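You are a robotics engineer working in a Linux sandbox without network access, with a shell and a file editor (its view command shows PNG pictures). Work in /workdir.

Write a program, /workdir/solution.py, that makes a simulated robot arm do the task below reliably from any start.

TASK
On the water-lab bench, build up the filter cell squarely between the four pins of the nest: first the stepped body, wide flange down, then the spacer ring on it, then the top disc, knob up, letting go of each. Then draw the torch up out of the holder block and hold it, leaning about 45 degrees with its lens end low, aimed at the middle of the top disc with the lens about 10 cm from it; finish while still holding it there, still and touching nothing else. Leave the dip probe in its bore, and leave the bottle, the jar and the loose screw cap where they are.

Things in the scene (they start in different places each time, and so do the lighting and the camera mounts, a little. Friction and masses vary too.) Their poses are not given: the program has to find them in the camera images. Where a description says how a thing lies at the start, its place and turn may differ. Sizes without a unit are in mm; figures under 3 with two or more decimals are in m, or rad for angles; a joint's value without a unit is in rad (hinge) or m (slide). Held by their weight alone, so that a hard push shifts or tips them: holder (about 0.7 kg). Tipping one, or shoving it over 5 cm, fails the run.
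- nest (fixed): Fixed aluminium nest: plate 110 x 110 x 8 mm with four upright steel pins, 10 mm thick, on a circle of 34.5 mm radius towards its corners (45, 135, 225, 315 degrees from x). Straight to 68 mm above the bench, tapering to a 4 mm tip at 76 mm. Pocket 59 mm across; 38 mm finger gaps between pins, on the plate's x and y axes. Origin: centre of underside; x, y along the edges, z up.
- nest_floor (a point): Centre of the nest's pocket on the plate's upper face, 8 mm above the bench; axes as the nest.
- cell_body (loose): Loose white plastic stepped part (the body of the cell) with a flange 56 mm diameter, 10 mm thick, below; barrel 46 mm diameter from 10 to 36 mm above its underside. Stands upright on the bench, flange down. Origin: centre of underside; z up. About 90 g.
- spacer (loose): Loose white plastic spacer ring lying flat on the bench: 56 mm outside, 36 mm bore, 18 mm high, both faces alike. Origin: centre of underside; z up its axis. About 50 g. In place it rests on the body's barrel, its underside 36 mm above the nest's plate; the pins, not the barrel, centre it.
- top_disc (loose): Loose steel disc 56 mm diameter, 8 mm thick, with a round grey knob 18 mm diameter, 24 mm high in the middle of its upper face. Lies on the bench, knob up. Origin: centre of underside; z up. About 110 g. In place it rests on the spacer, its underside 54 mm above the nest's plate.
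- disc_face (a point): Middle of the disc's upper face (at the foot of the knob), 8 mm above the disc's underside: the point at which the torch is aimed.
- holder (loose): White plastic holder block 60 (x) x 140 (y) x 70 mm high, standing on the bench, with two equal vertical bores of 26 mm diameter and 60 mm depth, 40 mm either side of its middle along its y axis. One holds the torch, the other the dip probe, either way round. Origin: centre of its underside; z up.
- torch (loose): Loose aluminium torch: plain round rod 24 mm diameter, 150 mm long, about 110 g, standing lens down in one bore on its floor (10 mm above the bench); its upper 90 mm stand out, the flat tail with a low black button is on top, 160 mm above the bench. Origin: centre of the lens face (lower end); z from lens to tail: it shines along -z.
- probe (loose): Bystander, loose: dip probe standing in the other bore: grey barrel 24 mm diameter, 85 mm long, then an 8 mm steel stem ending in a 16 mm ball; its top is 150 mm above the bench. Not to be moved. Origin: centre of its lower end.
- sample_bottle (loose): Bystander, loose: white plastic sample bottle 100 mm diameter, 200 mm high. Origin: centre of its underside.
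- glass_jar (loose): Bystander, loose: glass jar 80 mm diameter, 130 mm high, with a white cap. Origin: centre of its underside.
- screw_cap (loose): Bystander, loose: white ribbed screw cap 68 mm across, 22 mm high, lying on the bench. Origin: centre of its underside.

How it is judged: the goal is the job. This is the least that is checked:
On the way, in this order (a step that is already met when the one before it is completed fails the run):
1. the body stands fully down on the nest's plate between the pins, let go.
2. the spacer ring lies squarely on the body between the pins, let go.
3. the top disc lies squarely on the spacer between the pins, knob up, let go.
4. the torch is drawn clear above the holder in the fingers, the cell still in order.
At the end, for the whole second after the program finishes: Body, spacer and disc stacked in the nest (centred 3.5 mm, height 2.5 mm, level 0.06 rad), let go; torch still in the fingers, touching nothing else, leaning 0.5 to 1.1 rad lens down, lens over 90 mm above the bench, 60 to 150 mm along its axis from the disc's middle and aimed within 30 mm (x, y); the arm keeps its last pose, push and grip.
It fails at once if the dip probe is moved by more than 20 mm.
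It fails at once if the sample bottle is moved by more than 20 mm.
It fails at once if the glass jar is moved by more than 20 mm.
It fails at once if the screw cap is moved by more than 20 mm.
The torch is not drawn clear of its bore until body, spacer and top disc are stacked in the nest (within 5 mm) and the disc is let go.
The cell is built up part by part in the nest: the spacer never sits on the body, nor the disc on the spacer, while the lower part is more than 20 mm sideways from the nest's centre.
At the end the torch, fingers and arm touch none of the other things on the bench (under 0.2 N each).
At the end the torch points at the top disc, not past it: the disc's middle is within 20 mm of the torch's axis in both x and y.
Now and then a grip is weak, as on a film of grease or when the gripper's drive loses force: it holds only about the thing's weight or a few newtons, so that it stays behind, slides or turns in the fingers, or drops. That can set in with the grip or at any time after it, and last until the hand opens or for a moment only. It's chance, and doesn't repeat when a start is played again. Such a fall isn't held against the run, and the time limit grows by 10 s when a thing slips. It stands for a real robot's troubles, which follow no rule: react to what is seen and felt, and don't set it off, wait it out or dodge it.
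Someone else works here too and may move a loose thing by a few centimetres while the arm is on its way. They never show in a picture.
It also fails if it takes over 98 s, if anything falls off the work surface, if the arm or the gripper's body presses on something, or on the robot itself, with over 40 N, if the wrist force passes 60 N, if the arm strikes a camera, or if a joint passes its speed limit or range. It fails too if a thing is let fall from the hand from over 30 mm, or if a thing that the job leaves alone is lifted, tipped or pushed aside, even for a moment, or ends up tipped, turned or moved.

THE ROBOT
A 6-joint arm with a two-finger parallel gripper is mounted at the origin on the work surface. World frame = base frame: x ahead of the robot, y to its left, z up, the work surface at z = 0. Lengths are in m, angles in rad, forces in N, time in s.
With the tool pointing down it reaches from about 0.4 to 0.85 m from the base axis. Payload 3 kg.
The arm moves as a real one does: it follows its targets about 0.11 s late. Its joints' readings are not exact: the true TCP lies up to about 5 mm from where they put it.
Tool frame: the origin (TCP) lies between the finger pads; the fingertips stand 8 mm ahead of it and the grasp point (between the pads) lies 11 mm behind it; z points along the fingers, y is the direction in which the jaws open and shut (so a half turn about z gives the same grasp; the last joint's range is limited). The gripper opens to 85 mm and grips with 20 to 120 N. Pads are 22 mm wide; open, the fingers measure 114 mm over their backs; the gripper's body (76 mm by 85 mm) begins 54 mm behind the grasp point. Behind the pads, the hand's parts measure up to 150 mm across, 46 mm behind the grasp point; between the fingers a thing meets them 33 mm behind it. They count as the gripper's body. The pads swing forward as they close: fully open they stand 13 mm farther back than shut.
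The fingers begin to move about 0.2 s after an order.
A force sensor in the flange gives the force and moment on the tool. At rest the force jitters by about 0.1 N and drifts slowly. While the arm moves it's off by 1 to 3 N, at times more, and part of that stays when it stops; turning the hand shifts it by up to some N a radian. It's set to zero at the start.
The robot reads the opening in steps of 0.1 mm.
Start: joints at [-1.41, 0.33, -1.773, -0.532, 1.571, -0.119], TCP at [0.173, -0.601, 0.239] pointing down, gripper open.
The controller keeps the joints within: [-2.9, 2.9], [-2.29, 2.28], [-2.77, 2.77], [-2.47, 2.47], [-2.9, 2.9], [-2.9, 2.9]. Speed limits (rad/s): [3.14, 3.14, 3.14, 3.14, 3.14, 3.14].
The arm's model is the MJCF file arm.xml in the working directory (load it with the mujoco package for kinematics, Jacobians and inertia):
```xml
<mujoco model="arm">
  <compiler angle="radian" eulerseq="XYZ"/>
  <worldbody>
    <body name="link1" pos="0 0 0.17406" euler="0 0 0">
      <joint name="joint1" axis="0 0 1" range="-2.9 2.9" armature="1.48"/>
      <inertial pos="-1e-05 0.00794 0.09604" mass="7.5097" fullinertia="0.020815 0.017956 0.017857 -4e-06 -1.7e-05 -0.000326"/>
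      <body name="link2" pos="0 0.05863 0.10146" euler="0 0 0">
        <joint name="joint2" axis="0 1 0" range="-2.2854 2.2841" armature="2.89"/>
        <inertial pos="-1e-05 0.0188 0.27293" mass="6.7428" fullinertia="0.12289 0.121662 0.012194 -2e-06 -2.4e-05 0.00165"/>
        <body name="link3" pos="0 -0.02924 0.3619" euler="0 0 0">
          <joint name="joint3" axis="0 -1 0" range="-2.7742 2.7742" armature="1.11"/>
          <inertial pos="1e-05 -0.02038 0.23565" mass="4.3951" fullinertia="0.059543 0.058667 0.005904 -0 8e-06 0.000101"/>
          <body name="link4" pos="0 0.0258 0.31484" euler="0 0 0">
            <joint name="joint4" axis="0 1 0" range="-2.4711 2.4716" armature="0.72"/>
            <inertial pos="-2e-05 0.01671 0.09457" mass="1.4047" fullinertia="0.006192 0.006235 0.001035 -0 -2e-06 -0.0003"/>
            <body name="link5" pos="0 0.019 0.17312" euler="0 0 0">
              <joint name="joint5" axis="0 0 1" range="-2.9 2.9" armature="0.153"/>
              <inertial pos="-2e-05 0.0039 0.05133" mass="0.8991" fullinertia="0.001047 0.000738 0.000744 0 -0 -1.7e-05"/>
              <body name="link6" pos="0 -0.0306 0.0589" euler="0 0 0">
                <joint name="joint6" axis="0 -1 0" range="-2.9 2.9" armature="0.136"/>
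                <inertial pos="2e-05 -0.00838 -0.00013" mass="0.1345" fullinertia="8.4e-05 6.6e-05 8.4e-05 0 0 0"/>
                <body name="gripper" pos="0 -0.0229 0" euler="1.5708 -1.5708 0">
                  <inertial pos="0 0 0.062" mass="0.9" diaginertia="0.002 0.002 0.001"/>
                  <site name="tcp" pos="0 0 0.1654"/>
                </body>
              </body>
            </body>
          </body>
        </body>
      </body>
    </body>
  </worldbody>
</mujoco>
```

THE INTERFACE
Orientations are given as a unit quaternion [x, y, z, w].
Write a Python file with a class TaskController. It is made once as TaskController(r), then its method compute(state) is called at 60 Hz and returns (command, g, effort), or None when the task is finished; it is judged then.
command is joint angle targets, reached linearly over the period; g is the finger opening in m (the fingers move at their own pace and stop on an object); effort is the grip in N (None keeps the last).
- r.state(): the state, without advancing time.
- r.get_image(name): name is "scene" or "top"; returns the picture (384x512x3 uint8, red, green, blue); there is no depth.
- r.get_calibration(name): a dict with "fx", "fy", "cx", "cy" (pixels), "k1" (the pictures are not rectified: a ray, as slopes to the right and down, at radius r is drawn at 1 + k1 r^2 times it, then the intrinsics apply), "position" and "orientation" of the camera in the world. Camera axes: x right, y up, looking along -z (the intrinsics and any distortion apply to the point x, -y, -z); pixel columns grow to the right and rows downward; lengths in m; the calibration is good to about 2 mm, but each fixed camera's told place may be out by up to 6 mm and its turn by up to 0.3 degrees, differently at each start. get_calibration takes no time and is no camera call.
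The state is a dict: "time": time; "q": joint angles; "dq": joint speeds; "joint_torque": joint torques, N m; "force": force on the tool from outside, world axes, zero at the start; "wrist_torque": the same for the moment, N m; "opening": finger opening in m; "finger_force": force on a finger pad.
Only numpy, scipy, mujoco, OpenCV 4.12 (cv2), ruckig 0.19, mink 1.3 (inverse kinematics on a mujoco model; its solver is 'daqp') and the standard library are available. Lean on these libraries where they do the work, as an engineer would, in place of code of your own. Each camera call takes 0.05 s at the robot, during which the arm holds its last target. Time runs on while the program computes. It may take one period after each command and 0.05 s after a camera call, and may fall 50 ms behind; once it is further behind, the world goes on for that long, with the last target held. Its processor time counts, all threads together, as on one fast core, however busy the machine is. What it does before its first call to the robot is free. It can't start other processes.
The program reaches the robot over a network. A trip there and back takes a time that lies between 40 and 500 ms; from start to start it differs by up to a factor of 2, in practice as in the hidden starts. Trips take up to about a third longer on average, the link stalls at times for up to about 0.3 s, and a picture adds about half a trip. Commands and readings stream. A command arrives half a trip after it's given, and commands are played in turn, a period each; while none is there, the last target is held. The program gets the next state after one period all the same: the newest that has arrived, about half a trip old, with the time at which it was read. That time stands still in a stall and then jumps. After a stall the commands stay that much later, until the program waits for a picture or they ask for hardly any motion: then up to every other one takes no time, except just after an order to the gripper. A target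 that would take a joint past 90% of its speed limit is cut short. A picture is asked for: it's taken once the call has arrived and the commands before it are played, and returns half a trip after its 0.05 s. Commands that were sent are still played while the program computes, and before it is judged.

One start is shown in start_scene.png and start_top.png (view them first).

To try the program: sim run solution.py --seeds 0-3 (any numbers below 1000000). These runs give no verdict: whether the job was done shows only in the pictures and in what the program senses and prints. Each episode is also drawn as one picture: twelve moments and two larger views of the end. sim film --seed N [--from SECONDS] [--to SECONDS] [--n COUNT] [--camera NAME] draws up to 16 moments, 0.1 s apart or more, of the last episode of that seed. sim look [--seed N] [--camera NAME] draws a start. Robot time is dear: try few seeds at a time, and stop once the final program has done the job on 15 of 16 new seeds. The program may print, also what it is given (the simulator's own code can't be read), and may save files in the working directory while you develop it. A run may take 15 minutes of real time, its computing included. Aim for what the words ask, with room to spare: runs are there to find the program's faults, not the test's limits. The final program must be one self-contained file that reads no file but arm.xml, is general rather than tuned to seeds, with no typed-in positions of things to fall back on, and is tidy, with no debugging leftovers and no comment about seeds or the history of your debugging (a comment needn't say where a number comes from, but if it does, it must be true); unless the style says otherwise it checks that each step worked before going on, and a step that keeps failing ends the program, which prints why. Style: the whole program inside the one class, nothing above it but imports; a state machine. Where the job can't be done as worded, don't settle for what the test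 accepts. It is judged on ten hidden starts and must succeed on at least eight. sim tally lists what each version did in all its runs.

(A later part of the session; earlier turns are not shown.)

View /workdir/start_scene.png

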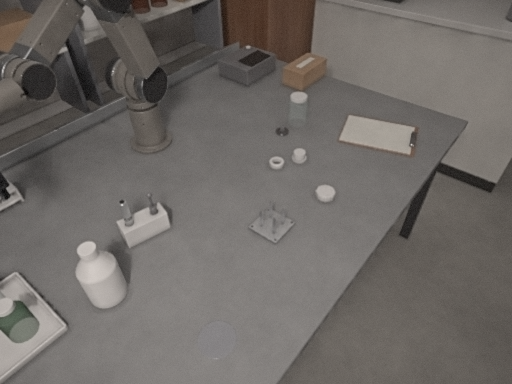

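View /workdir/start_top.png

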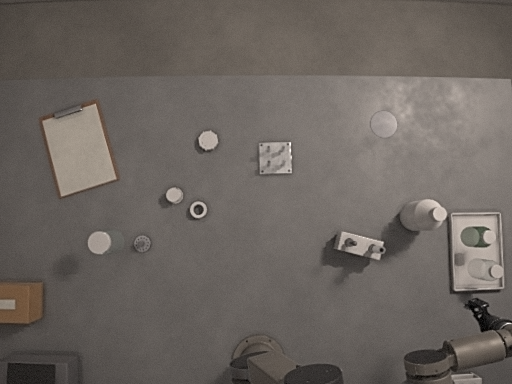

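```bash
cd /workdir/dev; python - <<'E'
s=open('exp1.py').read()
s=s.replace("s.ims=[]\n","s.ims=[]; s.f=open('/workdir/dev/data/e1.pkl','wb')\n",1)
s=s.replace("            pickle.dump((s.log,s.ims),open('/workdir/dev/data/e1_%d.pkl'%time.time_ns(),'wb')); return None","            return None")
s=s.replace("s.log.append(dict(st,tag=s.tag,cmd=s.pose.copy(),tcp=s.fk(st['q'])[0],g=s.g,qc=s.q.copy()))","pickle.dump(dict(st,tag=s.tag,cmd=s.pose.copy(),tcp=s.fk(st['q'])[0],g=s.g,qc=s.q.copy()),s.f); s.f.flush()")
s=s.replace("def shot(s): s.ims.append((s.tag,s.r.get_image('scene'),s.r.get_image('top')))","def shot(s):\n        for c in ('scene','top'): cv2.imwrite('/workdir/dev/data/e1_%s_%s.png'%(s.tag,c),s.r.get_image(c)[...,::-1])")
s=s.replace("s.move([*p,.02,yaw])","s.move([*p,.015,yaw],.15)").replace(",.008,lambda",",.002,lambda").replace("f0[2]>3","f0[2]>2").replace(".027,yaw",".024,yaw")
open('exp1.py','w').write(s)
E
cat >> common.py <<'E'
def load(f):
    L=[];f=open(f,'rb')
    while 1:
        try: L.append(pickle.load(f))
        except Exception: return L
np.set_printoptions(precision=2,suppress=True,linewidth=200)
def show(L,tags,step=3):
    for i,l in enumerate(L):
        if l['tag'] in tags and i%step==0: print(l['tag'],'%.2f'%l['time'],'cmd',l['cmd'][:3]*1e3,'err',(l['tcp']-l['cmd'][:3])*1e3,'F',l['force'],'M',l['wrist_torque'],'g %.1f o %.1f ff %.1f'%(l['g']*1e3,l['opening']*1e3,l['finger_force']))
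E
cd ..; sim run dev/exp1.py --seeds 1; cd dev; python -c "
from common import *
L=load('data/e1.pkl'); show(L,['close0','close1'],3);show(L,['go','down'],8)"
```

```bash
cd /workdir/dev; python -c "
from common import *
L=load('data/e1.pkl'); show(L,['touch'],6);show(L,['grip','lift','set','rel'],4)"
```

```text
seed 1: ran (32.63 s, 0.12 s of it while the program computed)
  peaks (forces smoothed over 0.04 s; joint_speed as a share of its limit): {'wrist_N': 50.48, 'joint_speed': 0.62}
  printed:
    [ 0.17254544 -0.6004711   0.23872876 -1.29102038  0.        ] [[ 2.76140116e-01 -9.61117372e-01 -1.83429598e-04]
     [-9.61116655e-01 -2.76140136e-01  1.18340693e-03]
     [-1.18804523e-03 -1.50488886e-04 -9.99999283e-01]]
    nest [ 0.4955    -0.0555     0.4512389] body [0.493  0.2225 0.    ]
    yaw -1.1195574287564276
    yaw 0.45123889803846895
seed 1 drawn, picture: /workdir/pics/film_26_1.png
1 run
close0 4.97 cmd [506.14 -77.46  56.  ] err [ 0.    0.18 -0.03] F [0.35 0.85 0.14] M [ 0.01 -0.01  0.02] g 83.8 o 85.1 ff 0.0
close0 5.03 cmd [506.14 -77.46  56.  ] err [ 0.    0.18 -0.03] F [0.44 0.85 0.38] M [ 0.   -0.01  0.  ] g 82.5 o 85.1 ff 0.0
close0 5.06 cmd [506.14 -77.46  56.  ] err [ 0.    0.18 -0.03] F [0.67 0.92 0.76] M [0.01 0.01 0.01] g 81.3 o 85.1 ff 0.0
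close0 5.12 cmd [506.14 -77.46  56.  ] err [ 0.    0.18 -0.03] F [0.71 0.85 0.58] M [-0.   -0.01  0.  ] g 80.0 o 85.1 ff 0.0
close0 5.17 cmd [506.14 -77.46  56.  ] err [ 0.    0.18 -0.03] F [0.45 0.87 0.38] M [ 0.01 -0.01  0.01] g 78.8 o 85.1 ff 0.0
close0 5.22 cmd [506.14 -77.46  56.  ] err [-0.    0.18 -0.03] F [0.47 0.76 0.44] M [ 0.01 -0.01  0.01] g 77.5 o 84.8 ff 0.0
close0 5.27 cmd [506.14 -77.46  56.  ] err [-0.    0.18 -0.04] F [0.39 1.12 0.4 ] M [ 0.01 -0.01  0.01] g 76.3 o 83.6 ff 0.0
close0 5.32 cmd [506.14 -77.46  56.  ] err [-0.    0.18 -0.04] F [0.62 0.77 0.71] M [-0.   -0.02  0.01] g 75.0 o 82.4 ff 0.0
close0 5.38 cmd [506.14 -77.46  56.  ] err [-0.    0.18 -0.03] F [0.46 0.76 0.14] M [ 0.   -0.01  0.02] g 73.8 o 81.1 ff 0.0
close0 5.42 cmd [506.14 -77.46  56.  ] err [ 0.    0.18 -0.03] F [0.59 0.83 0.25] M [ 0.   -0.    0.01] g 72.5 o 79.8 ff 0.0
close0 5.47 cmd [506.14 -77.46  56.  ] err [-0.    0.18 -0.03] F [0.37 1.02 0.44] M [ 0.   -0.01  0.01] g 71.3 o 78.7 ff 0.0
close0 5.53 cmd [506.14 -77.46  56.  ] err [ 0.    0.18 -0.03] F [0.72 0.69 0.42] M [-0.   -0.01  0.01] g 70.0 o 77.2 ff 0.0
close0 5.58 cmd [506.14 -77.46  56.  ] err [ 0.    0.18 -0.03] F [0.37 0.71 0.44] M [ 0.01 -0.    0.01] g 68.8 o 76.0 ff 0.0
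close0 5.62 cmd [506.14 -77.46  56.  ] err [ 0.    0.18 -0.03] F [0.49 0.87 0.46] M [-0.01 -0.   -0.01] g 67.5 o 75.0 ff 0.0
close0 5.66 cmd [506.14 -77.46  56.  ] err [ 0.    0.18 -0.03] F [0.21 0.93 0.69] M [-0.01  0.    0.01] g 66.3 o 74.0 ff 0.0
close0 5.72 cmd [506.14 -77.46  56.  ] err [ 0.    0.18 -0.03] F [0.43 0.84 0.59] M [-0.    0.01  0.02] g 65.0 o 72.3 ff 0.0
close0 5.77 cmd [506.14 -77.46  56.  ] err [ 0.    0.18 -0.04] F [0.14 0.97 0.35] M [0.   0.   0.01] g 63.8 o 71.1 ff 0.0
close0 5.83 cmd [506.14 -77.46  56.  ] err [-0.    0.18 -0.04] F [0.63 0.45 0.71] M [-0.01 -0.    0.01] g 62.5 o 69.7 ff 0.0
close0 5.87 cmd [506.14 -77.46  56.  ] err [ 0.    0.18 -0.03] F [0.89 1.   0.55] M [ 0.   -0.01  0.01] g 61.3 o 68.7 ff 0.0
close0 5.92 cmd [506.14 -77.46  56.  ] err [ 0.    0.18 -0.03] F [0.44 0.48 0.37] M [ 0.01 -0.    0.01] g 60.0 o 67.5 ff 0.0
close0 5.97 cmd [506.14 -77.46  56.  ] err [ 0.    0.18 -0.03] F [0.28 0.98 0.54] M [0.   0.   0.02] g 58.8 o 66.0 ff 0.0
close0 6.01 cmd [506.14 -77.46  56.  ] err [ 0.    0.18 -0.03] F [0.44 0.97 0.34] M [0.   0.01 0.01] g 57.5 o 65.2 ff 0.0
close0 6.07 cmd [506.14 -77.46  56.  ] err [0.14 0.27 0.07] F [9.27 4.27 6.97] M [ 0.57 -1.85  0.01] g 57.1 o 63.8 ff 4.6
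close0 6.12 cmd [506.14 -77.46  56.  ] err [0.54 0.46 0.41] F [16.7   7.29  3.05] M [ 1.13 -3.13  0.06] g 57.1 o 62.5 ff 8.8
close0 6.17 cmd [506.14 -77.46  56.  ] err [0.83 0.64 0.63] F [24.05  6.78  1.6 ] M [ 1.16 -4.35  0.01] g 57.1 o 61.6 ff 11.9
close0 6.22 cmd [506.14 -77.46  56.  ] err [1.2  0.88 0.92] F [35.19  7.25 -1.43] M [ 1.11 -6.25 -0.06] g 57.1 o 60.5 ff 16.8
close0 6.27 cmd [506.14 -77.46  56.  ] err [1.56 1.12 1.19] F [46.85  6.81 -4.98] M [ 1.   -8.35 -0.18] g 57.1 o 59.4 ff 22.0
close0 6.33 cmd [506.14 -77.46  56.  ] err [1.66 1.19 1.28] F [49.76  6.02 -7.8 ] M [ 0.86 -8.83 -0.21] g 57.1 o 58.9 ff 23.3
close0 6.37 cmd [506.14 -77.46  56.  ] err [1.66 1.19 1.28] F [49.39  5.74 -7.99] M [ 0.85 -8.84 -0.21] g 57.1 o 58.9 ff 23.3
close0 6.42 cmd [506.14 -77.46  56.  ] err [1.67 1.19 1.28] F [49.78  6.15 -7.66] M [ 0.86 -8.83 -0.22] g 57.1 o 58.9 ff 23.3
close0 6.47 cmd [506.14 -77.46  56.  ] err [1.67 1.19 1.28] F [49.8   6.14 -7.63] M [ 0.85 -8.83 -0.23] g 57.1 o 58.9 ff 23.3
close0 6.53 cmd [506.14 -77.46  56.  ] err [1.66 1.19 1.28] F [49.72  5.71 -7.89] M [ 0.85 -8.82 -0.22] g 57.1 o 58.9 ff 23.3
close0 6.58 cmd [506.14 -77.46  56.  ] err [1.66 1.19 1.27] F [49.21  6.14 -7.58] M [ 0.85 -8.84 -0.22] g 57.1 o 58.9 ff 23.3
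close0 6.62 cmd [506.14 -77.46  56.  ] err [1.66 1.19 1.28] F [49.44  5.9  -7.74] M [ 0.85 -8.84 -0.22] g 57.1 o 58.9 ff 23.3
close0 6.66 cmd [506.14 -77.46  56.  ] err [1.67 1.19 1.28] F [49.34  5.99 -7.93] M [ 0.86 -8.84 -0.23] g 57.1 o 58.9 ff 23.3
close0 6.72 cmd [506.14 -77.46  56.  ] err [1.67 1.19 1.28] F [49.57  5.97 -7.93] M [ 0.85 -8.84 -0.22] g 57.1 o 58.9 ff 23.3
close0 6.78 cmd [506.14 -77.46  56.  ] err [1.66 1.19 1.28] F [49.64  6.01 -7.67] M [ 0.86 -8.85 -0.22] g 57.1 o 58.9 ff 23.3
close0 6.83 cmd [506.14 -77.46  56.  ] err [1.66 1.19 1.28] F [49.46  6.03 -7.4 ] M [ 0.85 -8.84 -0.21] g 57.1 o 58.9 ff 23.3
close1 11.37 cmd [517.46 -44.86  56.  ] err [0.09 0.01 0.02] F [ 0.94  6.59 -0.03] M [ 0.05 -0.01  0.1 ] g 84.6 o 85.1 ff 0.0
close1 11.43 cmd [517.46 -44.86  56.  ] err [0.06 0.01 0.01] F [ 1.13  6.75 -0.08] M [0.04 0.01 0.11] g 83.3 o 85.1 ff 0.0
close1 11.47 cmd [517.46 -44.86  56.  ] err [ 0.05  0.02 -0.  ] F [ 0.76  6.29 -0.  ] M [ 0.04 -0.    0.11] g 82.1 o 85.1 ff 0.0
close1 11.52 cmd [517.46 -44.86  56.  ] err [ 0.04  0.02 -0.01] F [1.   6.4  0.23] M [ 0.04 -0.02  0.1 ] g 80.8 o 85.1 ff 0.0
close1 11.57 cmd [517.46 -44.86  56.  ] err [ 0.03  0.02 -0.02] F [ 1.06  6.36 -0.05] M [ 0.04 -0.02  0.11] g 79.6 o 85.1 ff 0.0
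close1 11.62 cmd [517.46 -44.86  56.  ] err [ 0.02  0.02 -0.02] F [ 0.72  6.59 -0.18] M [0.04 0.   0.09] g 78.3 o 85.1 ff 0.0
close1 11.67 cmd [517.46 -44.86  56.  ] err [ 0.01  0.02 -0.02] F [ 0.95  6.3  -0.36] M [ 0.04 -0.01  0.1 ] g 77.1 o 84.5 ff 0.0
close1 11.72 cmd [517.46 -44.86  56.  ] err [ 0.01  0.02 -0.03] F [ 0.92  6.32 -0.06] M [ 0.05 -0.    0.12] g 75.8 o 83.5 ff 0.0
close1 11.78 cmd [517.46 -44.86  56.  ] err [ 0.    0.03 -0.03] F [ 1.09  6.67 -0.15] M [ 0.04 -0.01  0.1 ] g 74.6 o 82.1 ff 0.0
close1 11.82 cmd [517.46 -44.86  56.  ] err [ 0.    0.03 -0.03] F [ 0.98  6.28 -0.24] M [ 0.04 -0.01  0.1 ] g 73.3 o 80.8 ff 0.0
close1 11.88 cmd [517.46 -44.86  56.  ] err [ 0.    0.02 -0.03] F [ 1.    6.45 -0.18] M [0.04 0.   0.1 ] g 72.1 o 79.5 ff 0.0
close1 11.93 cmd [517.46 -44.86  56.  ] err [ 0.    0.03 -0.03] F [ 0.87  6.39 -0.04] M [ 0.05 -0.01  0.1 ] g 70.8 o 78.2 ff 0.0
close1 11.97 cmd [517.46 -44.86  56.  ] err [ 0.    0.02 -0.03] F [ 0.69  6.47 -0.24] M [ 0.04 -0.01  0.1 ] g 69.6 o 77.0 ff 0.0
close1 12.03 cmd [517.46 -44.86  56.  ] err [ 0.    0.02 -0.03] F [ 1.01  6.26 -0.21] M [ 0.04 -0.01  0.1 ] g 68.3 o 75.8 ff 0.0
close1 12.07 cmd [517.46 -44.86  56.  ] err [ 0.    0.03 -0.03] F [ 0.81  6.39 -0.25] M [ 0.04 -0.01  0.11] g 67.1 o 74.6 ff 0.0
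close1 12.12 cmd [517.46 -44.86  56.  ] err [-0.04 -0.15 -0.03] F [ 0.97  6.39 -0.11] M [ 0.04 -0.    0.11] g 65.8 o 73.6 ff 0.0
close1 12.17 cmd [517.46 -44.86  56.  ] err [-0.06 -0.22 -0.03] F [ 0.77  6.31 -0.18] M [ 0.04 -0.    0.11] g 64.6 o 72.3 ff 0.0
close1 12.22 cmd [517.46 -44.86  56.  ] err [-0.05 -0.24 -0.02] F [1.39 5.03 1.5 ] M [-0.29 -0.19  0.11] g 63.3 o 70.7 ff 0.9
close1 12.27 cmd [517.46 -44.86  56.  ] err [ 0.09 -0.61  0.2 ] F [5.33 2.23 3.53] M [-0.81 -0.85  0.17] g 63.3 o 69.9 ff 2.7
close1 12.32 cmd [517.46 -44.86  56.  ] err [ 0.31 -1.12  0.54] F [11.12 -4.03  5.79] M [-1.99 -2.    0.25] g 63.3 o 68.4 ff 6.9
close1 12.37 cmd [517.46 -44.86  56.  ] err [ 0.47 -1.48  0.78] F [14.69 -7.06  5.11] M [-2.51 -2.65  0.32] g 63.3 o 67.5 ff 9.0
close1 12.43 cmd [517.46 -44.86  56.  ] err [ 0.68 -2.01  1.11] F [ 22.61 -13.5    6.69] M [-3.75 -4.23  0.47] g 63.3 o 66.0 ff 14.0
close1 12.47 cmd [517.46 -44.86  56.  ] err [ 0.83 -2.37  1.34] F [ 28.12 -16.48   5.65] M [-4.27 -5.06  0.55] g 63.3 o 65.0 ff 16.3
close1 12.53 cmd [517.46 -44.86  56.  ] err [ 0.99 -2.88  1.63] F [ 34.56 -21.23   4.6 ] M [-5.1  -6.33  0.68] g 63.3 o 63.8 ff 20.0
close1 12.57 cmd [517.46 -44.86  56.  ] err [ 1.01 -2.92  1.66] F [ 34.85 -21.22   4.  ] M [-5.16 -6.35  0.68] g 63.3 o 63.8 ff 20.3
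close1 12.62 cmd [517.46 -44.86  56.  ] err [ 1.01 -2.92  1.66] F [ 34.93 -21.2    3.82] M [-5.17 -6.36  0.7 ] g 63.3 o 63.8 ff 20.3
close1 12.68 cmd [517.46 -44.86  56.  ] err [ 1.02 -2.92  1.66] F [ 35.16 -21.2    3.93] M [-5.17 -6.36  0.69] g 63.3 o 63.8 ff 20.3
close1 12.72 cmd [517.46 -44.86  56.  ] err [ 1.01 -2.92  1.66] F [ 34.85 -21.23   3.7 ] M [-5.17 -6.34  0.69] g 63.3 o 63.8 ff 20.3
close1 12.77 cmd [517.46 -44.86  56.  ] err [ 1.02 -2.92  1.66] F [ 34.76 -21.4    3.99] M [-5.17 -6.37  0.69] g 63.3 o 63.8 ff 20.3
close1 12.82 cmd [517.46 -44.86  56.  ] err [ 1.01 -2.92  1.66] F [ 35.02 -21.23   3.88] M [-5.17 -6.36  0.7 ] g 63.3 o 63.8 ff 20.3
close1 12.88 cmd [517.46 -44.86  56.  ] err [ 1.02 -2.92  1.66] F [ 34.92 -21.03   3.82] M [-5.17 -6.36  0.7 ] g 63.3 o 63.8 ff 20.3
close1 12.92 cmd [517.46 -44.86  56.  ] err [ 1.01 -2.92  1.66] F [ 34.55 -21.28   4.12] M [-5.17 -6.36  0.68] g 63.3 o 63.8 ff 20.3
close1 12.97 cmd [517.46 -44.86  56.  ] err [ 1.01 -2.92  1.66] F [ 35.03 -21.5    3.66] M [-5.15 -6.35  0.69] g 63.3 o 63.8 ff 20.3
close1 13.02 cmd [517.46 -44.86  56.  ] err [ 1.02 -2.92  1.66] F [ 34.92 -21.44   3.78] M [-5.15 -6.35  0.69] g 63.3 o 63.8 ff 20.3
go 0.00 cmd [ 172.55 -600.47  238.74] err [ 0.    0.   -0.01] F [0. 0. 0.] M [0.01 0.01 0.  ] g 85.0 o 85.3 ff 0.0
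go 0.36 cmd [ 172.55 -600.47  245.44] err [-0.    0.   -6.71] F [0.35 0.04 0.06] M [-0. -0. -0.] g 85.0 o 85.3 ff 0.0
go 0.48 cmd [ 172.55 -600.47  269.44] err [ -0.05   0.31 -29.89] F [ 0.42  0.83 -1.37] M [0.03 0.   0.  ] g 85.0 o 85.3 ff 0.0
go 0.62 cmd [ 172.55 -600.47  288.08] err [ -0.15   0.94 -31.37] F [ 0.28  0.86 -0.49] M [0.   0.01 0.01] g 85.0 o 85.1 ff 0.0
go 0.76 cmd [ 172.59 -600.4   290.  ] err [ -0.12   0.38 -10.71] F [-0.1   0.8  -0.32] M [0.01 0.01 0.01] g 85.0 o 85.1 ff 0.0
go 0.89 cmd [ 178.36 -591.36  290.  ] err [-5.89 -8.65 -2.52] F [ 0.24  0.25 -0.02] M [ 0.   -0.01 -0.  ] g 85.0 o 85.1 ff 0.0
go 1.02 cmd [ 200.15 -557.19  290.  ] err [-26.68 -41.29   2.03] F [-1.14 -1.75  1.47] M [-0.12  0.06  0.01] g 85.0 o 85.1 ff 0.0
go 1.16 cmd [ 237.68 -498.36  290.  ] err [-50.4  -76.4    0.57] F [-1.9  -1.92 -1.26] M [-0.09  0.06 -0.  ] g 85.0 o 85.1 ff 0.0
go 1.28 cmd [ 280.18 -431.72  290.  ] err [-64.03 -99.39   1.04] F [-0.24 -0.28  0.58] M [-0.08  0.03 -0.  ] g 85.0 o 85.1 ff 0.0
go 1.43 cmd [ 322.7  -365.05  290.  ] err [-62.68 -99.15   1.52] F [ 2.25  1.1  -0.71] M [-0.01 -0.01  0.01] g 85.0 o 85.1 ff 0.0
go 1.55 cmd [ 365.22 -298.39  290.  ] err [ -64.79 -104.16    2.16] F [0.14 1.18 0.04] M [ 0.02 -0.01  0.  ] g 85.0 o 85.1 ff 0.0
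go 1.69 cmd [ 407.75 -231.72  290.  ] err [ -65.45 -108.17    3.78] F [-0.18 -0.27 -0.02] M [-0.02  0.03  0.  ] g 85.0 o 85.1 ff 0.0
go 1.82 cmd [ 450.07 -165.37  290.  ] err [ -65.57 -109.4     3.79] F [0.82 1.4  1.43] M [ 0.01 -0.01  0.02] g 85.0 o 85.1 ff 0.0
go 1.95 cmd [ 484.72 -111.05  290.  ] err [-62.13 -99.9    2.88] F [ 1.6   1.72 -1.13] M [0.04 0.02 0.01] g 85.0 o 85.1 ff 0.0
go 2.09 cmd [502.81 -82.67 290.  ] err [-40.26 -60.51   0.96] F [ 2.04  1.86 -0.48] M [ 0.1  -0.05  0.01] g 85.0 o 85.1 ff 0.0
go 2.22 cmd [506.14 -77.46 290.  ] err [-17.9  -24.18   0.81] F [ 2.26  1.96 -0.46] M [ 0.11 -0.09  0.01] g 85.0 o 85.1 ff 0.0
go 2.36 cmd [506.14 -77.46 286.82] err [-4.98 -3.74  3.95] F [1.3  1.52 0.23] M [ 0.08 -0.04  0.01] g 85.0 o 85.1 ff 0.0
go 2.49 cmd [506.14 -77.46 262.66] err [-1.31 -0.87 27.32] F [-0.11  1.53 -0.46] M [0.04 0.03 0.03] g 85.0 o 85.1 ff 0.0
go 2.62 cmd [506.14 -77.46 212.68] err [ 2.39 -1.44 65.82] F [0.51 1.49 2.55] M [ 0.01 -0.01  0.02] g 85.0 o 85.1 ff 0.0
go 2.74 cmd [506.14 -77.46 152.51] err [ 3.24 -1.61 92.08] F [ 0.45 -0.    2.77] M [ 0.02 -0.02  0.02] g 85.0 o 85.1 ff 0.0
go 2.88 cmd [506.14 -77.46 108.63] err [ 4.19 -1.9  75.51] F [-0.25  1.18  0.28] M [ 0.01  0.   -0.  ] g 85.0 o 85.1 ff 0.0
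go 3.02 cmd [506.14 -77.46  91.13] err [ 3.93 -1.83 40.37] F [ 1.18  0.7  -1.31] M [0.   0.   0.03] g 85.0 o 85.1 ff 0.0
go 3.16 cmd [506.14 -77.46  90.  ] err [ 3.31 -1.64 10.65] F [ 1.29  0.02 -1.32] M [ 0.   -0.    0.01] g 85.0 o 85.1 ff 0.0
go 3.27 cmd [506.14 -77.46  90.  ] err [ 2.79 -1.47  3.7 ] F [ 1.01  0.81 -0.31] M [ 0.   -0.    0.02] g 85.0 o 85.1 ff 0.0
go 3.42 cmd [506.14 -77.46  90.  ] err [ 1.5  -1.07  1.72] F [0.68 1.36 0.31] M [ 0.01 -0.    0.  ] g 85.0 o 85.1 ff 0.0
go 3.55 cmd [506.14 -77.46  90.  ] err [ 0.83 -0.6   0.95] F [ 1.44  1.58 -0.19] M [ 0.03 -0.01  0.01] g 85.0 o 85.1 ff 0.0
down 3.69 cmd [506.14 -77.46  88.87] err [ 0.44 -0.02  1.58] F [ 0.91  0.76 -0.32] M [ 0.02 -0.    0.01] g 85.0 o 85.1 ff 0.0
down 3.83 cmd [506.14 -77.46  82.39] err [0.29 0.09 7.28] F [ 0.9   1.23 -0.51] M [ 0.02 -0.01  0.01] g 85.0 o 85.1 ff 0.0
down 3.95 cmd [506.14 -77.46  75.73] err [0.2  0.12 9.28] F [ 0.38  0.62 -0.2 ] M [-0.   -0.01  0.01] g 85.0 o 85.1 ff 0.0
down 4.09 cmd [506.14 -77.46  69.06] err [0.05 0.16 9.05] F [ 0.8   1.2  -0.54] M [0.01 0.01 0.01] g 85.0 o 85.1 ff 0.0
down 4.22 cmd [506.14 -77.46  62.39] err [0.04 0.17 9.18] F [ 0.86  0.6  -0.37] M [0.01 0.   0.01] g 85.0 o 85.1 ff 0.0
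down 4.36 cmd [506.14 -77.46  56.41] err [0.03 0.17 8.49] F [0.76 1.11 0.01] M [ 0.01 -0.    0.02] g 85.0 o 85.1 ff 0.0
down 4.49 cmd [506.14 -77.46  56.  ] err [0.   0.18 2.48] F [ 0.95  0.91 -0.06] M [-0.   -0.01  0.02] g 85.0 o 85.1 ff 0.0
down 4.62 cmd [506.14 -77.46  56.  ] err [-0.07  0.2   0.06] F [0.6  0.71 0.15] M [ 0. -0.  0.] g 85.0 o 85.1 ff 0.0
down 4.76 cmd [506.14 -77.46  56.  ] err [-0.    0.18 -0.04] F [0.79 0.73 0.33] M [-0.   -0.01  0.01] g 85.0 o 85.1 ff 0.0
down 4.89 cmd [506.14 -77.46  56.  ] err [ 0.    0.18 -0.03] F [0.53 1.19 0.39] M [ 0.   -0.01  0.01] g 85.0 o 85.1 ff 0.0
go 8.39 cmd [506.83 -75.99  90.  ] err [-3.9  0.  -7.7] F [0.62 0.86 0.41] M [ 0.02 -0.01  0.  ] g 85.0 o 85.1 ff 0.0
go 8.53 cmd [508.1  -72.19  90.  ] err [-4.86 -4.21 -3.93] F [ 0.44  0.89 -0.45] M [-0.01 -0.    0.01] g 85.0 o 85.1 ff 0.0
go 8.66 cmd [509.38 -68.38  90.  ] err [-3.91 -5.89 -2.33] F [ 0.38  0.9  -0.6 ] M [ 0.01 -0.02  0.01] g 85.0 o 85.1 ff 0.0
go 8.79 cmd [510.66 -64.57  90.  ] err [-3.77 -6.09 -1.85] F [ 1.32  1.36 -0.17] M [ 0.02 -0.01  0.02] g 85.0 o 85.1 ff 0.0
go 8.92 cmd [511.93 -60.76  90.  ] err [-3.73 -6.57 -1.37] F [ 0.23  2.63 -0.61] M [ 0.02 -0.01  0.03] g 85.0 o 85.1 ff 0.0
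go 9.06 cmd [513.21 -56.95  90.  ] err [-3.44 -6.43 -0.77] F [ 2.52  2.76 -0.42] M [ 0.01 -0.02  0.06] g 85.0 o 85.1 ff 0.0
go 9.19 cmd [514.49 -53.14  90.  ] err [-3.23 -6.5  -0.18] F [1.81 4.24 1.05] M [ 0.03 -0.01  0.08] g 85.0 o 85.1 ff 0.0
go 9.32 cmd [515.76 -49.33  90.  ] err [-3.1  -6.81  0.39] F [ 1.32  5.32 -0.04] M [ 0.02 -0.02  0.1 ] g 85.0 o 85.1 ff 0.0
go 9.46 cmd [517.04 -45.56  90.  ] err [-2.77 -6.61  1.07] F [ 0.78  6.45 -0.78] M [ 0.03 -0.01  0.1 ] g 85.0 o 85.1 ff 0.0
go 9.59 cmd [517.46 -44.86  90.  ] err [-1.67 -3.58  1.73] F [0.46 6.78 0.35] M [ 0.05 -0.01  0.11] g 85.0 o 85.1 ff 0.0
go 9.72 cmd [517.46 -44.86  90.  ] err [-0.35 -1.37  2.02] F [0.77 6.28 0.22] M [ 0.05 -0.02  0.1 ] g 85.0 o 85.1 ff 0.0
go 9.85 cmd [517.46 -44.86  90.  ] err [-0.17 -0.65  1.1 ] F [-0.22  6.24  0.25] M [ 0.04 -0.    0.1 ] g 85.0 o 85.1 ff 0.0
go 9.98 cmd [517.46 -44.86  90.  ] err [-0.1  -0.28  0.5 ] F [ 0.03  6.43 -0.29] M [0.04 0.01 0.1 ] g 85.0 o 85.1 ff 0.0
down 10.12 cmd [517.46 -44.86  88.87] err [-0.05 -0.08  1.33] F [0.22 6.31 0.36] M [ 0.03 -0.01  0.11] g 85.0 o 85.1 ff 0.0
down 10.25 cmd [517.46 -44.86  82.39] err [-0.29  0.06  6.94] F [0.5  6.13 0.7 ] M [0.03 0.01 0.1 ] g 85.0 o 85.1 ff 0.0
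down 10.39 cmd [517.46 -44.86  75.73] err [-0.56  0.16  8.1 ] F [0.55 6.37 0.33] M [ 0.04 -0.02  0.09] g 85.0 o 85.1 ff 0.0
down 10.53 cmd [517.46 -44.86  69.06] err [ 1.03 -0.21  9.6 ] F [0.09 6.48 0.13] M [0.04 0.   0.11] g 85.0 o 85.1 ff 0.0
down 10.66 cmd [517.46 -44.86  62.39] err [ 2.08 -0.46 10.38] F [0.41 6.37 0.5 ] M [ 0.04 -0.01  0.1 ] g 85.0 o 85.1 ff 0.0
down 10.78 cmd [517.46 -44.86  56.41] err [ 1.55 -0.34  9.82] F [ 0.92  7.36 -0.02] M [ 0.03 -0.02  0.1 ] g 85.0 o 85.1 ff 0.0
down 10.92 cmd [517.46 -44.86  56.  ] err [ 0.76 -0.15  3.55] F [ 0.64  6.84 -0.31] M [ 0.04 -0.01  0.11] g 85.0 o 85.1 ff 0.0
down 11.06 cmd [517.46 -44.86  56.  ] err [ 0.29 -0.04  0.27] F [ 0.66  6.85 -0.02] M [ 0.03 -0.01  0.11] g 85.0 o 85.1 ff 0.0
down 11.19 cmd [517.46 -44.86  56.  ] err [ 0.21 -0.02  0.09] F [0.8  6.89 0.06] M [ 0.05 -0.    0.1 ] g 85.0 o 85.1 ff 0.0
down 11.32 cmd [517.46 -44.86  56.  ] err [ 0.11 -0.    0.04] F [ 1.07  6.41 -0.06] M [ 0.04 -0.01  0.1 ] g 85.0 o 85.1 ff 0.0
```

```text
touch 17.02 cmd [494.25  83.5   14.99] err [-0.56 -0.05 -0.  ] F [0.15 6.39 0.05] M [ 0.04 -0.01  0.11] g 0.0 o 0.0 ff 0.0
touch 17.11 cmd [494.25  83.5   14.79] err [-0.37 -0.04  0.17] F [0.08 6.37 0.38] M [ 0.03 -0.01  0.11] g 0.0 o 0.0 ff 0.0
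touch 17.22 cmd [494.25  83.5   14.59] err [-0.22 -0.04  0.3 ] F [0.01 6.63 0.31] M [ 0.05 -0.02  0.12] g 0.0 o 0.0 ff 0.0
touch 17.31 cmd [494.25  83.5   14.39] err [-0.15 -0.04  0.34] F [0.28 6.73 0.  ] M [0.04 0.01 0.1 ] g 0.0 o 0.0 ff 0.0
touch 17.42 cmd [494.25  83.5   14.19] err [-0.1   0.15  0.33] F [0.14 6.83 0.07] M [ 0.05 -0.01  0.1 ] g 0.0 o 0.0 ff 0.0
touch 17.51 cmd [494.25  83.5   13.99] err [-0.07  0.21  0.36] F [ 0.37  6.54 -0.19] M [ 0.05 -0.01  0.11] g 0.0 o 0.0 ff 0.0
touch 17.62 cmd [494.25  83.5   13.79] err [-0.04  0.21  0.35] F [0.22 6.78 0.13] M [ 0.04 -0.01  0.1 ] g 0.0 o 0.0 ff 0.0
touch 17.72 cmd [494.25  83.5   13.59] err [-0.03  0.21  0.42] F [0.38 6.84 0.03] M [0.04 0.   0.12] g 0.0 o 0.0 ff 0.0
touch 17.82 cmd [494.25  83.5   13.39] err [-0.02  0.21  0.46] F [0.16 6.82 0.08] M [ 0.04 -0.01  0.12] g 0.0 o 0.0 ff 0.0
touch 17.92 cmd [494.25  83.5   13.19] err [-0.01  0.21  0.46] F [0.72 7.01 0.34] M [ 0.05 -0.01  0.11] g 0.0 o 0.0 ff 0.0
touch 18.01 cmd [494.25  83.5   12.99] err [-0.01  0.21  0.48] F [0.21 6.97 0.3 ] M [ 0.04 -0.01  0.11] g 0.0 o 0.0 ff 0.0
touch 18.12 cmd [494.25  83.5   12.79] err [-0.01  0.21  0.47] F [0.58 6.53 0.36] M [ 0.04 -0.01  0.12] g 0.0 o 0.0 ff 0.0
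touch 18.21 cmd [494.25  83.5   12.59] err [-0.01  0.21  0.48] F [0.16 6.57 0.14] M [ 0.04 -0.    0.12] g 0.0 o 0.0 ff 0.0
touch 18.32 cmd [494.25  83.5   12.39] err [-0.01  0.21  0.47] F [0.28 6.33 0.37] M [ 0.05 -0.01  0.11] g 0.0 o 0.0 ff 0.0
touch 18.42 cmd [494.25  83.5   12.19] err [-0.01  0.21  0.47] F [-0.02  6.36  0.5 ] M [ 0.04 -0.01  0.11] g 0.0 o 0.0 ff 0.0
touch 18.51 cmd [494.25  83.5   11.99] err [-0.01  0.21  0.48] F [-0.03  6.23  0.45] M [ 0.05 -0.    0.1 ] g 0.0 o 0.0 ff 0.0
touch 18.62 cmd [494.25  83.5   11.79] err [-0.    0.21  0.47] F [0.6  6.66 0.23] M [ 0.04 -0.01  0.11] g 0.0 o 0.0 ff 0.0
touch 18.72 cmd [494.25  83.5   11.59] err [-0.    0.21  0.47] F [0.53 6.34 0.32] M [ 0.04 -0.01  0.09] g 0.0 o 0.0 ff 0.0
touch 18.82 cmd [494.25  83.5   11.39] err [-0.01  0.21  0.47] F [0.33 6.16 0.13] M [ 0.03 -0.01  0.1 ] g 0.0 o 0.0 ff 0.0
touch 18.91 cmd [494.25  83.5   11.19] err [-0.    0.21  0.49] F [0.65 5.87 0.11] M [ 0.04 -0.    0.11] g 0.0 o 0.0 ff 0.0
touch 19.02 cmd [494.25  83.5   10.99] err [-0.    0.21  0.47] F [0.56 5.85 0.15] M [ 0.04 -0.02  0.09] g 0.0 o 0.0 ff 0.0
touch 19.12 cmd [494.25  83.5   10.79] err [-0.    0.21  0.47] F [0.29 5.94 0.07] M [ 0.05 -0.01  0.09] g 0.0 o 0.0 ff 0.0
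touch 19.22 cmd [494.25  83.5   10.59] err [-0.    0.21  0.47] F [0.6  5.63 0.32] M [ 0.04 -0.01  0.1 ] g 0.0 o 0.0 ff 0.0
touch 19.31 cmd [494.25  83.5   10.39] err [-0.    0.21  0.48] F [1.02 5.73 0.35] M [ 0.03 -0.01  0.09] g 0.0 o 0.0 ff 0.0
touch 19.41 cmd [494.25  83.5   10.19] err [-0.    0.21  0.48] F [0.94 6.05 0.17] M [0.03 0.   0.1 ] g 0.0 o 0.0 ff 0.0
touch 19.52 cmd [494.25  83.5    9.99] err [-0.    0.21  0.47] F [0.77 5.67 0.28] M [ 0.03 -0.01  0.09] g 0.0 o 0.0 ff 0.0
touch 19.61 cmd [494.25  83.5    9.79] err [-0.    0.21  0.48] F [0.56 5.9  0.26] M [ 0.04 -0.    0.1 ] g 0.0 o 0.0 ff 0.0
touch 19.72 cmd [494.25  83.5    9.59] err [-0.    0.21  0.47] F [0.18 6.13 0.31] M [0.03 0.   0.1 ] g 0.0 o 0.0 ff 0.0
touch 19.81 cmd [494.25  83.5    9.39] err [ 0.   -0.06  0.48] F [0.42 5.52 0.19] M [ 0.04 -0.01  0.09] g 0.0 o 0.0 ff 0.0
touch 19.91 cmd [494.25  83.5    9.19] err [ 0.   -0.06  0.48] F [ 0.55  5.68 -0.15] M [ 0.03 -0.01  0.09] g 0.0 o 0.0 ff 0.0
touch 20.02 cmd [494.25  83.5    8.99] err [-0.   -0.06  0.47] F [0.46 5.98 0.04] M [ 0.03 -0.01  0.09] g 0.0 o 0.0 ff 0.0
touch 20.12 cmd [494.25  83.5    8.79] err [ 0.   -0.06  0.47] F [0.29 6.21 0.02] M [ 0.04 -0.    0.1 ] g 0.0 o 0.0 ff 0.0
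touch 20.21 cmd [494.25  83.5    8.59] err [ 0.   -0.06  0.48] F [0.34 6.01 0.03] M [ 0.04 -0.    0.09] g 0.0 o 0.0 ff 0.0
touch 20.31 cmd [494.25  83.5    8.39] err [ 0.   -0.06  0.49] F [ 0.35  6.11 -0.31] M [ 0.04 -0.    0.1 ] g 0.0 o 0.0 ff 0.0
touch 20.42 cmd [494.25  83.5    8.26] err [ 0.03 -0.07  0.47] F [-2.57  6.06  4.23] M [-0.01  0.64  0.09] g 0.0 o 0.0 ff 2.3
touch 20.51 cmd [494.25  83.5    8.26] err [ 0.07 -0.07  0.42] F [-9.53  5.04 12.44] M [-0.17  1.99  0.11] g 0.0 o 0.0 ff 6.4
touch 20.62 cmd [494.25  83.5    8.26] err [ 0.11 -0.08  0.39] F [-16.23   3.87  19.41] M [-0.35  3.25  0.09] g 0.0 o 0.0 ff 9.7
touch 20.70 cmd [494.25  83.5    8.26] err [ 0.11 -0.08  0.39] F [-16.86   3.98  20.24] M [-0.35  3.41  0.09] g 0.0 o 0.0 ff 10.1
touch 20.81 cmd [494.25  83.5    8.26] err [ 0.11 -0.08  0.39] F [-17.02   3.65  20.37] M [-0.38  3.44  0.08] g 0.0 o 0.0 ff 10.1
touch 20.92 cmd [494.25  83.5    8.26] err [ 0.11 -0.08  0.39] F [-17.29   3.86  20.12] M [-0.37  3.44  0.07] g 0.0 o 0.0 ff 10.1
touch 21.02 cmd [494.25  83.5    8.26] err [ 0.11 -0.08  0.39] F [-17.21   3.52  20.27] M [-0.37  3.45  0.08] g 0.0 o 0.0 ff 10.1
grip 24.59 cmd [493.  222.5  22. ] err [-0.81 -0.41 -0.54] F [ 0.83  6.47 -0.21] M [ 0.05 -0.01  0.11] g 30.0 o 85.1 ff 0.0
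grip 24.66 cmd [493.  222.5  22. ] err [-0.55 -0.33 -0.38] F [ 0.8   6.63 -0.19] M [ 0.04 -0.01  0.11] g 30.0 o 85.1 ff 0.0
grip 24.73 cmd [493.  222.5  22. ] err [-0.37 -0.28 -0.28] F [0.73 6.91 0.43] M [ 0.04 -0.02  0.12] g 30.0 o 85.1 ff 0.0
grip 24.79 cmd [493.  222.5  22. ] err [-0.25 -0.24 -0.21] F [0.62 6.8  0.27] M [ 0.04 -0.    0.11] g 30.0 o 85.1 ff 0.0
grip 24.85 cmd [493.  222.5  22. ] err [-0.17 -0.22 -0.16] F [0.99 6.34 0.35] M [0.05 0.01 0.11] g 30.0 o 85.1 ff 0.0
grip 24.93 cmd [493.  222.5  22. ] err [-0.1  -0.2  -0.12] F [ 0.43  6.72 -0.02] M [ 0.05 -0.01  0.11] g 30.0 o 76.1 ff 0.0
grip 24.98 cmd [493.  222.5  22. ] err [-0.07 -0.17 -0.1 ] F [ 0.73  6.26 -0.21] M [ 0.01 -0.02  0.1 ] g 30.0 o 69.3 ff 0.0
grip 25.05 cmd [493.  222.5  22. ] err [-0.2   0.21 -0.08] F [0.58 6.47 0.09] M [ 0.04 -0.    0.11] g 30.0 o 58.6 ff 0.0
grip 25.12 cmd [493.  222.5  22. ] err [-0.2   0.34 -0.04] F [1.02 6.62 0.78] M [ 0.05 -0.03  0.1 ] g 30.0 o 48.6 ff 0.1
grip 25.18 cmd [493.  222.5  22. ] err [0.16 0.54 0.3 ] F [0.43 6.18 4.37] M [0.01 0.06 0.11] g 30.0 o 44.4 ff 50.9
grip 25.26 cmd [493.  222.5  22. ] err [0.16 0.54 0.3 ] F [0.57 5.91 4.31] M [-0.01  0.07  0.11] g 30.0 o 44.4 ff 50.9
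grip 25.32 cmd [493.  222.5  22. ] err [0.16 0.54 0.3 ] F [0.89 5.93 4.12] M [-0.01  0.08  0.11] g 30.0 o 44.4 ff 50.9
grip 25.39 cmd [493.  222.5  22. ] err [0.16 0.54 0.31] F [0.14 6.08 4.29] M [-0.    0.07  0.12] g 30.0 o 44.4 ff 50.9
grip 25.45 cmd [493.  222.5  22. ] err [0.16 0.54 0.31] F [0.62 5.97 4.26] M [-0.01  0.08  0.11] g 30.0 o 44.4 ff 50.9
grip 25.52 cmd [493.  222.5  22. ] err [0.16 0.54 0.3 ] F [0.56 6.15 4.22] M [0.01 0.07 0.11] g 30.0 o 44.4 ff 50.9
grip 25.57 cmd [493.  222.5  22. ] err [0.17 0.54 0.31] F [0.42 6.05 4.19] M [-0.    0.08  0.11] g 30.0 o 44.4 ff 50.9
grip 25.65 cmd [493.  222.5  22. ] err [0.16 0.54 0.3 ] F [0.63 6.19 4.17] M [-0.01  0.07  0.11] g 30.0 o 44.4 ff 50.9
grip 25.73 cmd [493.  222.5  22. ] err [0.17 0.54 0.31] F [0.57 6.3  4.39] M [-0.01  0.08  0.1 ] g 30.0 o 44.4 ff 50.9
grip 25.78 cmd [493.  222.5  22. ] err [0.16 0.54 0.3 ] F [0.52 6.17 4.49] M [-0.02  0.06  0.1 ] g 30.0 o 44.4 ff 50.9
grip 25.85 cmd [493.  222.5  22. ] err [0.17 0.54 0.31] F [0.85 6.31 4.08] M [-0.02  0.07  0.11] g 30.0 o 44.4 ff 50.9
lift 26.21 cmd [493.   222.5   22.25] err [0.16 0.54 0.05] F [0.82 6.21 4.16] M [-0.    0.07  0.11] g 30.0 o 44.4 ff 50.9
lift 26.27 cmd [493.   222.5   25.11] err [ 0.16  0.54 -2.81] F [0.58 6.05 4.23] M [-0.01  0.07  0.11] g 30.0 o 44.4 ff 50.9
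lift 26.34 cmd [493.  222.5  31.2] err [ 0.16  0.54 -8.9 ] F [0.62 6.32 4.41] M [-0.    0.09  0.1 ] g 30.0 o 44.4 ff 50.9
lift 26.41 cmd [493.   222.5   37.87] err [  0.13   0.53 -15.5 ] F [ 0.69  6.26 -1.45] M [ 0.03 -0.02  0.1 ] g 30.0 o 44.4 ff 51.1
lift 26.47 cmd [493.   222.5   44.54] err [ -0.1    0.46 -20.18] F [ 0.12  6.78 -3.02] M [0.03 0.03 0.09] g 30.0 o 44.4 ff 51.0
lift 26.52 cmd [493.  222.5  51.2] err [  0.45   0.63 -21.73] F [ 0.47  6.05 -1.58] M [0.03 0.   0.09] g 30.0 o 44.4 ff 51.0
lift 26.61 cmd [493.   222.5   57.19] err [  1.68   1.   -18.56] F [ 0.66  6.85 -1.57] M [ 0.05 -0.    0.1 ] g 30.0 o 44.4 ff 51.0
lift 26.68 cmd [493.   222.5   59.81] err [  2.29   1.18 -14.05] F [ 0.21  6.13 -1.17] M [0.03 0.   0.1 ] g 30.0 o 44.4 ff 51.0
lift 26.74 cmd [493.  222.5  60. ] err [ 2.62  1.27 -7.57] F [ 0.31  5.91 -0.65] M [ 0.04 -0.    0.1 ] g 30.0 o 44.4 ff 51.0
lift 26.80 cmd [493.  222.5  60. ] err [ 2.75  1.31 -2.95] F [ 0.15  5.96 -0.05] M [ 0.04 -0.01  0.1 ] g 30.0 o 44.4 ff 51.0
lift 26.80 cmd [493.  222.5  60. ] err [ 2.75  1.31 -2.95] F [ 0.15  5.96 -0.05] M [ 0.04 -0.01  0.1 ] g 30.0 o 44.4 ff 51.0
lift 26.80 cmd [493.  222.5  60. ] err [ 2.75  1.31 -2.95] F [ 0.15  5.96 -0.05] M [ 0.04 -0.01  0.1 ] g 30.0 o 44.4 ff 51.0
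lift 27.00 cmd [493.  222.5  60. ] err [0.94 0.78 0.11] F [ 0.75  6.5  -1.45] M [0.05 0.02 0.11] g 30.0 o 44.4 ff 51.0
lift 27.07 cmd [493.  222.5  60. ] err [0.55 0.66 0.06] F [ 0.83  6.83 -1.34] M [0.04 0.01 0.11] g 30.0 o 44.4 ff 51.0
lift 27.13 cmd [493.  222.5  60. ] err [0.34 0.6  0.04] F [ 0.9   6.22 -1.26] M [ 0.05 -0.    0.11] g 30.0 o 44.4 ff 51.0
lift 27.21 cmd [493.  222.5  60. ] err [0.17 0.55 0.03] F [ 0.7   6.   -1.65] M [0.04 0.01 0.1 ] g 30.0 o 44.4 ff 51.0
lift 27.27 cmd [493.  222.5  60. ] err [0.07 0.52 0.03] F [ 1.01  6.48 -1.55] M [ 0.05 -0.    0.09] g 30.0 o 44.4 ff 51.0
lift 27.33 cmd [493.  222.5  60. ] err [-0.    0.5   0.04] F [ 0.7   6.17 -1.42] M [0.04 0.01 0.1 ] g 30.0 o 44.4 ff 51.0
lift 27.41 cmd [493.  222.5  60. ] err [-0.06  0.48  0.03] F [ 0.52  6.59 -1.38] M [0.03 0.02 0.11] g 30.0 o 44.4 ff 51.0
set 27.77 cmd [493.   222.5   59.75] err [-0.18  0.44  0.26] F [ 0.48  6.55 -1.33] M [0.05 0.01 0.1 ] g 30.0 o 44.4 ff 51.0
set 27.83 cmd [493.   222.5   56.89] err [-0.19  0.44  3.12] F [ 0.85  6.54 -1.47] M [0.04 0.   0.1 ] g 30.0 o 44.4 ff 51.0
set 27.90 cmd [493.  222.5  50.8] err [-0.2   0.44  9.21] F [ 0.63  6.32 -1.56] M [0.04 0.   0.1 ] g 30.0 o 44.4 ff 51.0
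set 27.96 cmd [493.   222.5   44.13] err [-0.21  0.43 15.86] F [ 0.55  6.56 -1.  ] M [0.03 0.01 0.11] g 30.0 o 44.4 ff 51.0
set 28.02 cmd [493.   222.5   37.46] err [-0.45  0.37 20.34] F [ 0.34  6.28 -0.22] M [0.03 0.03 0.09] g 30.0 o 44.4 ff 51.0
set 28.09 cmd [493.   222.5   30.82] err [-0.03  0.49 21.24] F [ 1.28  6.85 -0.01] M [ 0.04 -0.03  0.1 ] g 30.0 o 44.4 ff 51.0
set 28.17 cmd [493.   222.5   25.59] err [-0.51  0.35 18.59] F [ 0.84  6.84 -1.01] M [ 0.05 -0.01  0.09] g 30.0 o 44.4 ff 51.0
set 28.22 cmd [493.   222.5   24.03] err [-1.03  0.19 14.75] F [ 0.87  7.18 -0.75] M [ 0.05 -0.    0.1 ] g 30.0 o 44.4 ff 51.0
set 28.30 cmd [493.  222.5  24. ] err [-2.01 -0.1   6.37] F [ 0.89  6.67 -1.82] M [0.04 0.01 0.12] g 30.0 o 44.4 ff 51.0
set 28.35 cmd [493.  222.5  24. ] err [-2.49 -0.24  2.71] F [ 1.16  6.21 -1.28] M [ 0.04 -0.01  0.11] g 30.0 o 44.4 ff 51.0
set 28.43 cmd [493.  222.5  24. ] err [-2.92 -0.37 -0.18] F [-0.06  5.88 -1.48] M [ 0.04 -0.01  0.1 ] g 30.0 o 44.4 ff 51.0
set 28.50 cmd [493.  222.5  24. ] err [-3.01 -0.39 -0.89] F [ 0.66  6.33 -0.62] M [ 0.04 -0.02  0.11] g 30.0 o 44.4 ff 51.0
set 28.56 cmd [493.  222.5  24. ] err [-2.4  -0.21 -0.79] F [ 0.58  6.12 -0.97] M [ 0.05 -0.    0.09] g 30.0 o 44.4 ff 51.0
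set 28.63 cmd [493.  222.5  24. ] err [-1.58  0.03 -0.46] F [ 0.43  6.44 -1.1 ] M [ 0.05 -0.01  0.11] g 30.0 o 44.4 ff 51.0
set 28.69 cmd [493.   222.5   23.96] err [-1.28  0.33 -0.3 ] F [ 0.38  6.51 -1.24] M [ 0.05 -0.01  0.11] g 30.0 o 44.4 ff 51.0
set 28.77 cmd [493.   222.5   23.83] err [-0.98  0.48 -0.08] F [ 0.87  6.45 -1.13] M [ 0.04 -0.01  0.09] g 30.0 o 44.4 ff 51.0
set 28.82 cmd [493.   222.5   23.69] err [-0.81  0.53  0.1 ] F [ 0.65  6.47 -1.25] M [ 0.04 -0.    0.1 ] g 30.0 o 44.4 ff 51.0
set 28.89 cmd [493.   222.5   23.56] err [-0.66  0.57  0.2 ] F [ 0.6   6.67 -1.14] M [ 0.04 -0.    0.11] g 30.0 o 44.4 ff 51.0
set 28.97 cmd [493.   222.5   23.43] err [-0.55  0.61  0.24] F [ 0.71  6.5  -1.5 ] M [0.04 0.   0.11] g 30.0 o 44.4 ff 51.0
set 29.03 cmd [493.   222.5   23.29] err [-0.47  0.63  0.28] F [ 0.78  6.83 -0.83] M [0.04 0.01 0.1 ] g 30.0 o 44.4 ff 51.0
set 29.10 cmd [493.   222.5   23.16] err [-0.42  0.64  0.31] F [ 0.71  7.   -1.57] M [0.04 0.   0.11] g 30.0 o 44.4 ff 51.0
set 29.16 cmd [493.   222.5   23.03] err [-0.39  0.65  0.35] F [ 1.03  7.19 -1.5 ] M [0.05 0.   0.11] g 30.0 o 44.4 ff 51.0
set 29.23 cmd [493.   222.5   22.89] err [-0.36  0.66  0.34] F [ 1.01  6.58 -1.34] M [ 0.05 -0.01  0.11] g 30.0 o 44.4 ff 51.0
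set 29.29 cmd [493.   222.5   22.76] err [-0.34  0.67  0.37] F [ 0.42  6.72 -1.19] M [ 0.04 -0.    0.11] g 30.0 o 44.4 ff 51.0
set 29.36 cmd [493.   222.5   22.63] err [-0.22  0.43  0.38] F [ 0.73  6.44 -1.17] M [ 0.03 -0.01  0.11] g 30.0 o 44.4 ff 51.0
set 29.43 cmd [493.   222.5   22.49] err [-0.06  0.13  0.37] F [ 0.76  6.82 -1.19] M [ 0.05 -0.    0.11] g 30.0 o 44.4 ff 51.0
set 29.50 cmd [493.   222.5   22.36] err [-0.01  0.03  0.37] F [ 0.58  6.82 -0.9 ] M [ 0.04 -0.01  0.12] g 30.0 o 44.4 ff 51.0
set 29.57 cmd [493.   222.5   22.23] err [0.01 0.01 0.38] F [ 0.87  6.67 -0.78] M [ 0.04 -0.    0.1 ] g 30.0 o 44.4 ff 51.0
set 29.62 cmd [493.   222.5   22.09] err [0.01 0.01 0.39] F [ 0.65  6.63 -0.96] M [ 0.04 -0.01  0.1 ] g 30.0 o 44.4 ff 51.0
set 29.70 cmd [493.   222.5   21.96] err [0.02 0.02 0.39] F [0.32 6.84 0.17] M [0.04 0.04 0.11] g 30.0 o 44.4 ff 51.1
set 29.75 cmd [493.   222.5   21.86] err [0.1  0.04 0.48] F [0.29 6.45 1.23] M [-0.02  0.06  0.09] g 30.0 o 44.4 ff 51.2
set 29.82 cmd [493.   222.5   21.86] err [0.22 0.08 0.46] F [-0.2   6.18  2.92] M [-0.06  0.12  0.09] g 30.0 o 44.4 ff 51.4
set 29.89 cmd [493.   222.5   21.86] err [0.32 0.1  0.44] F [-0.51  6.04  5.06] M [-0.09  0.17  0.09] g 30.0 o 44.4 ff 51.5
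set 29.97 cmd [493.   222.5   21.86] err [0.38 0.12 0.44] F [-0.82  6.26  6.31] M [-0.12  0.22  0.1 ] g 30.0 o 44.4 ff 51.7
set 30.03 cmd [493.   222.5   21.86] err [0.4  0.13 0.43] F [-1.04  6.29  6.02] M [-0.13  0.21  0.09] g 30.0 o 44.4 ff 51.7
set 30.09 cmd [493.   222.5   21.86] err [0.4  0.13 0.43] F [-1.23  6.08  6.38] M [-0.13  0.25  0.09] g 30.0 o 44.4 ff 51.7
set 30.17 cmd [493.   222.5   21.86] err [0.4  0.13 0.43] F [-1.01  5.98  6.3 ] M [-0.13  0.26  0.1 ] g 30.0 o 44.4 ff 51.7
set 30.23 cmd [493.   222.5   21.86] err [0.4  0.13 0.43] F [-1.12  6.26  6.23] M [-0.12  0.24  0.1 ] g 30.0 o 44.4 ff 51.7
set 30.29 cmd [493.   222.5   21.86] err [0.4  0.13 0.43] F [-1.    5.68  6.45] M [-0.12  0.24  0.1 ] g 30.0 o 44.4 ff 51.7
set 30.37 cmd [493.   222.5   21.86] err [0.4  0.13 0.43] F [-1.    5.97  6.35] M [-0.13  0.24  0.11] g 30.0 o 44.4 ff 51.7
set 30.43 cmd [493.   222.5   21.86] err [0.4  0.13 0.43] F [-0.96  5.88  6.22] M [-0.12  0.24  0.1 ] g 30.0 o 44.4 ff 51.7
rel 30.49 cmd [493.   222.5   21.86] err [0.4  0.13 0.43] F [-1.05  6.    5.74] M [-0.13  0.25  0.11] g 60.0 o 44.4 ff 51.7
rel 30.57 cmd [493.   222.5   21.86] err [0.4  0.13 0.43] F [-1.15  5.98  6.22] M [-0.12  0.24  0.09] g 60.0 o 44.4 ff 51.7
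rel 30.62 cmd [493.   222.5   21.86] err [0.4  0.13 0.43] F [-1.06  6.05  6.4 ] M [-0.12  0.25  0.1 ] g 60.0 o 44.4 ff 51.7
rel 30.69 cmd [493.   222.5   21.86] err [0.4  0.13 0.43] F [-1.04  6.15  6.22] M [-0.13  0.24  0.09] g 60.0 o 44.4 ff 51.7
rel 30.77 cmd [493.   222.5   21.86] err [0.39 0.13 0.42] F [0.46 6.85 0.5 ] M [ 0.05 -0.04  0.12] g 60.0 o 48.0 ff 0.0
rel 30.83 cmd [493.   222.5   21.86] err [0.37 0.12 0.39] F [0.59 6.33 0.15] M [0.04 0.   0.09] g 60.0 o 57.5 ff 0.0
rel 30.90 cmd [493.   222.5   21.86] err [0.36 0.12 0.39] F [0.41 6.36 0.03] M [0.05 0.   0.1 ] g 60.0 o 59.9 ff 0.0
rel 30.97 cmd [493.   222.5   21.86] err [0.37 0.12 0.4 ] F [0.68 6.52 0.21] M [ 0.04 -0.01  0.1 ] g 60.0 o 60.1 ff 0.0
rel 31.02 cmd [493.   222.5   21.86] err [0.37 0.12 0.4 ] F [ 0.38  6.5  -0.17] M [ 0.04 -0.01  0.1 ] g 60.0 o 60.1 ff 0.0
rel 31.09 cmd [493.   222.5   21.86] err [0.37 0.12 0.4 ] F [0.68 6.54 0.37] M [ 0.04 -0.01  0.11] g 60.0 o 60.1 ff 0.0
rel 31.17 cmd [493.   222.5   21.86] err [0.37 0.12 0.4 ] F [0.63 6.55 0.16] M [ 0.05 -0.    0.11] g 60.0 o 60.1 ff 0.0
rel 31.23 cmd [493.   222.5   21.86] err [0.37 0.12 0.4 ] F [0.86 6.4  0.27] M [0.04 0.01 0.11] g 60.0 o 60.1 ff 0.0
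```

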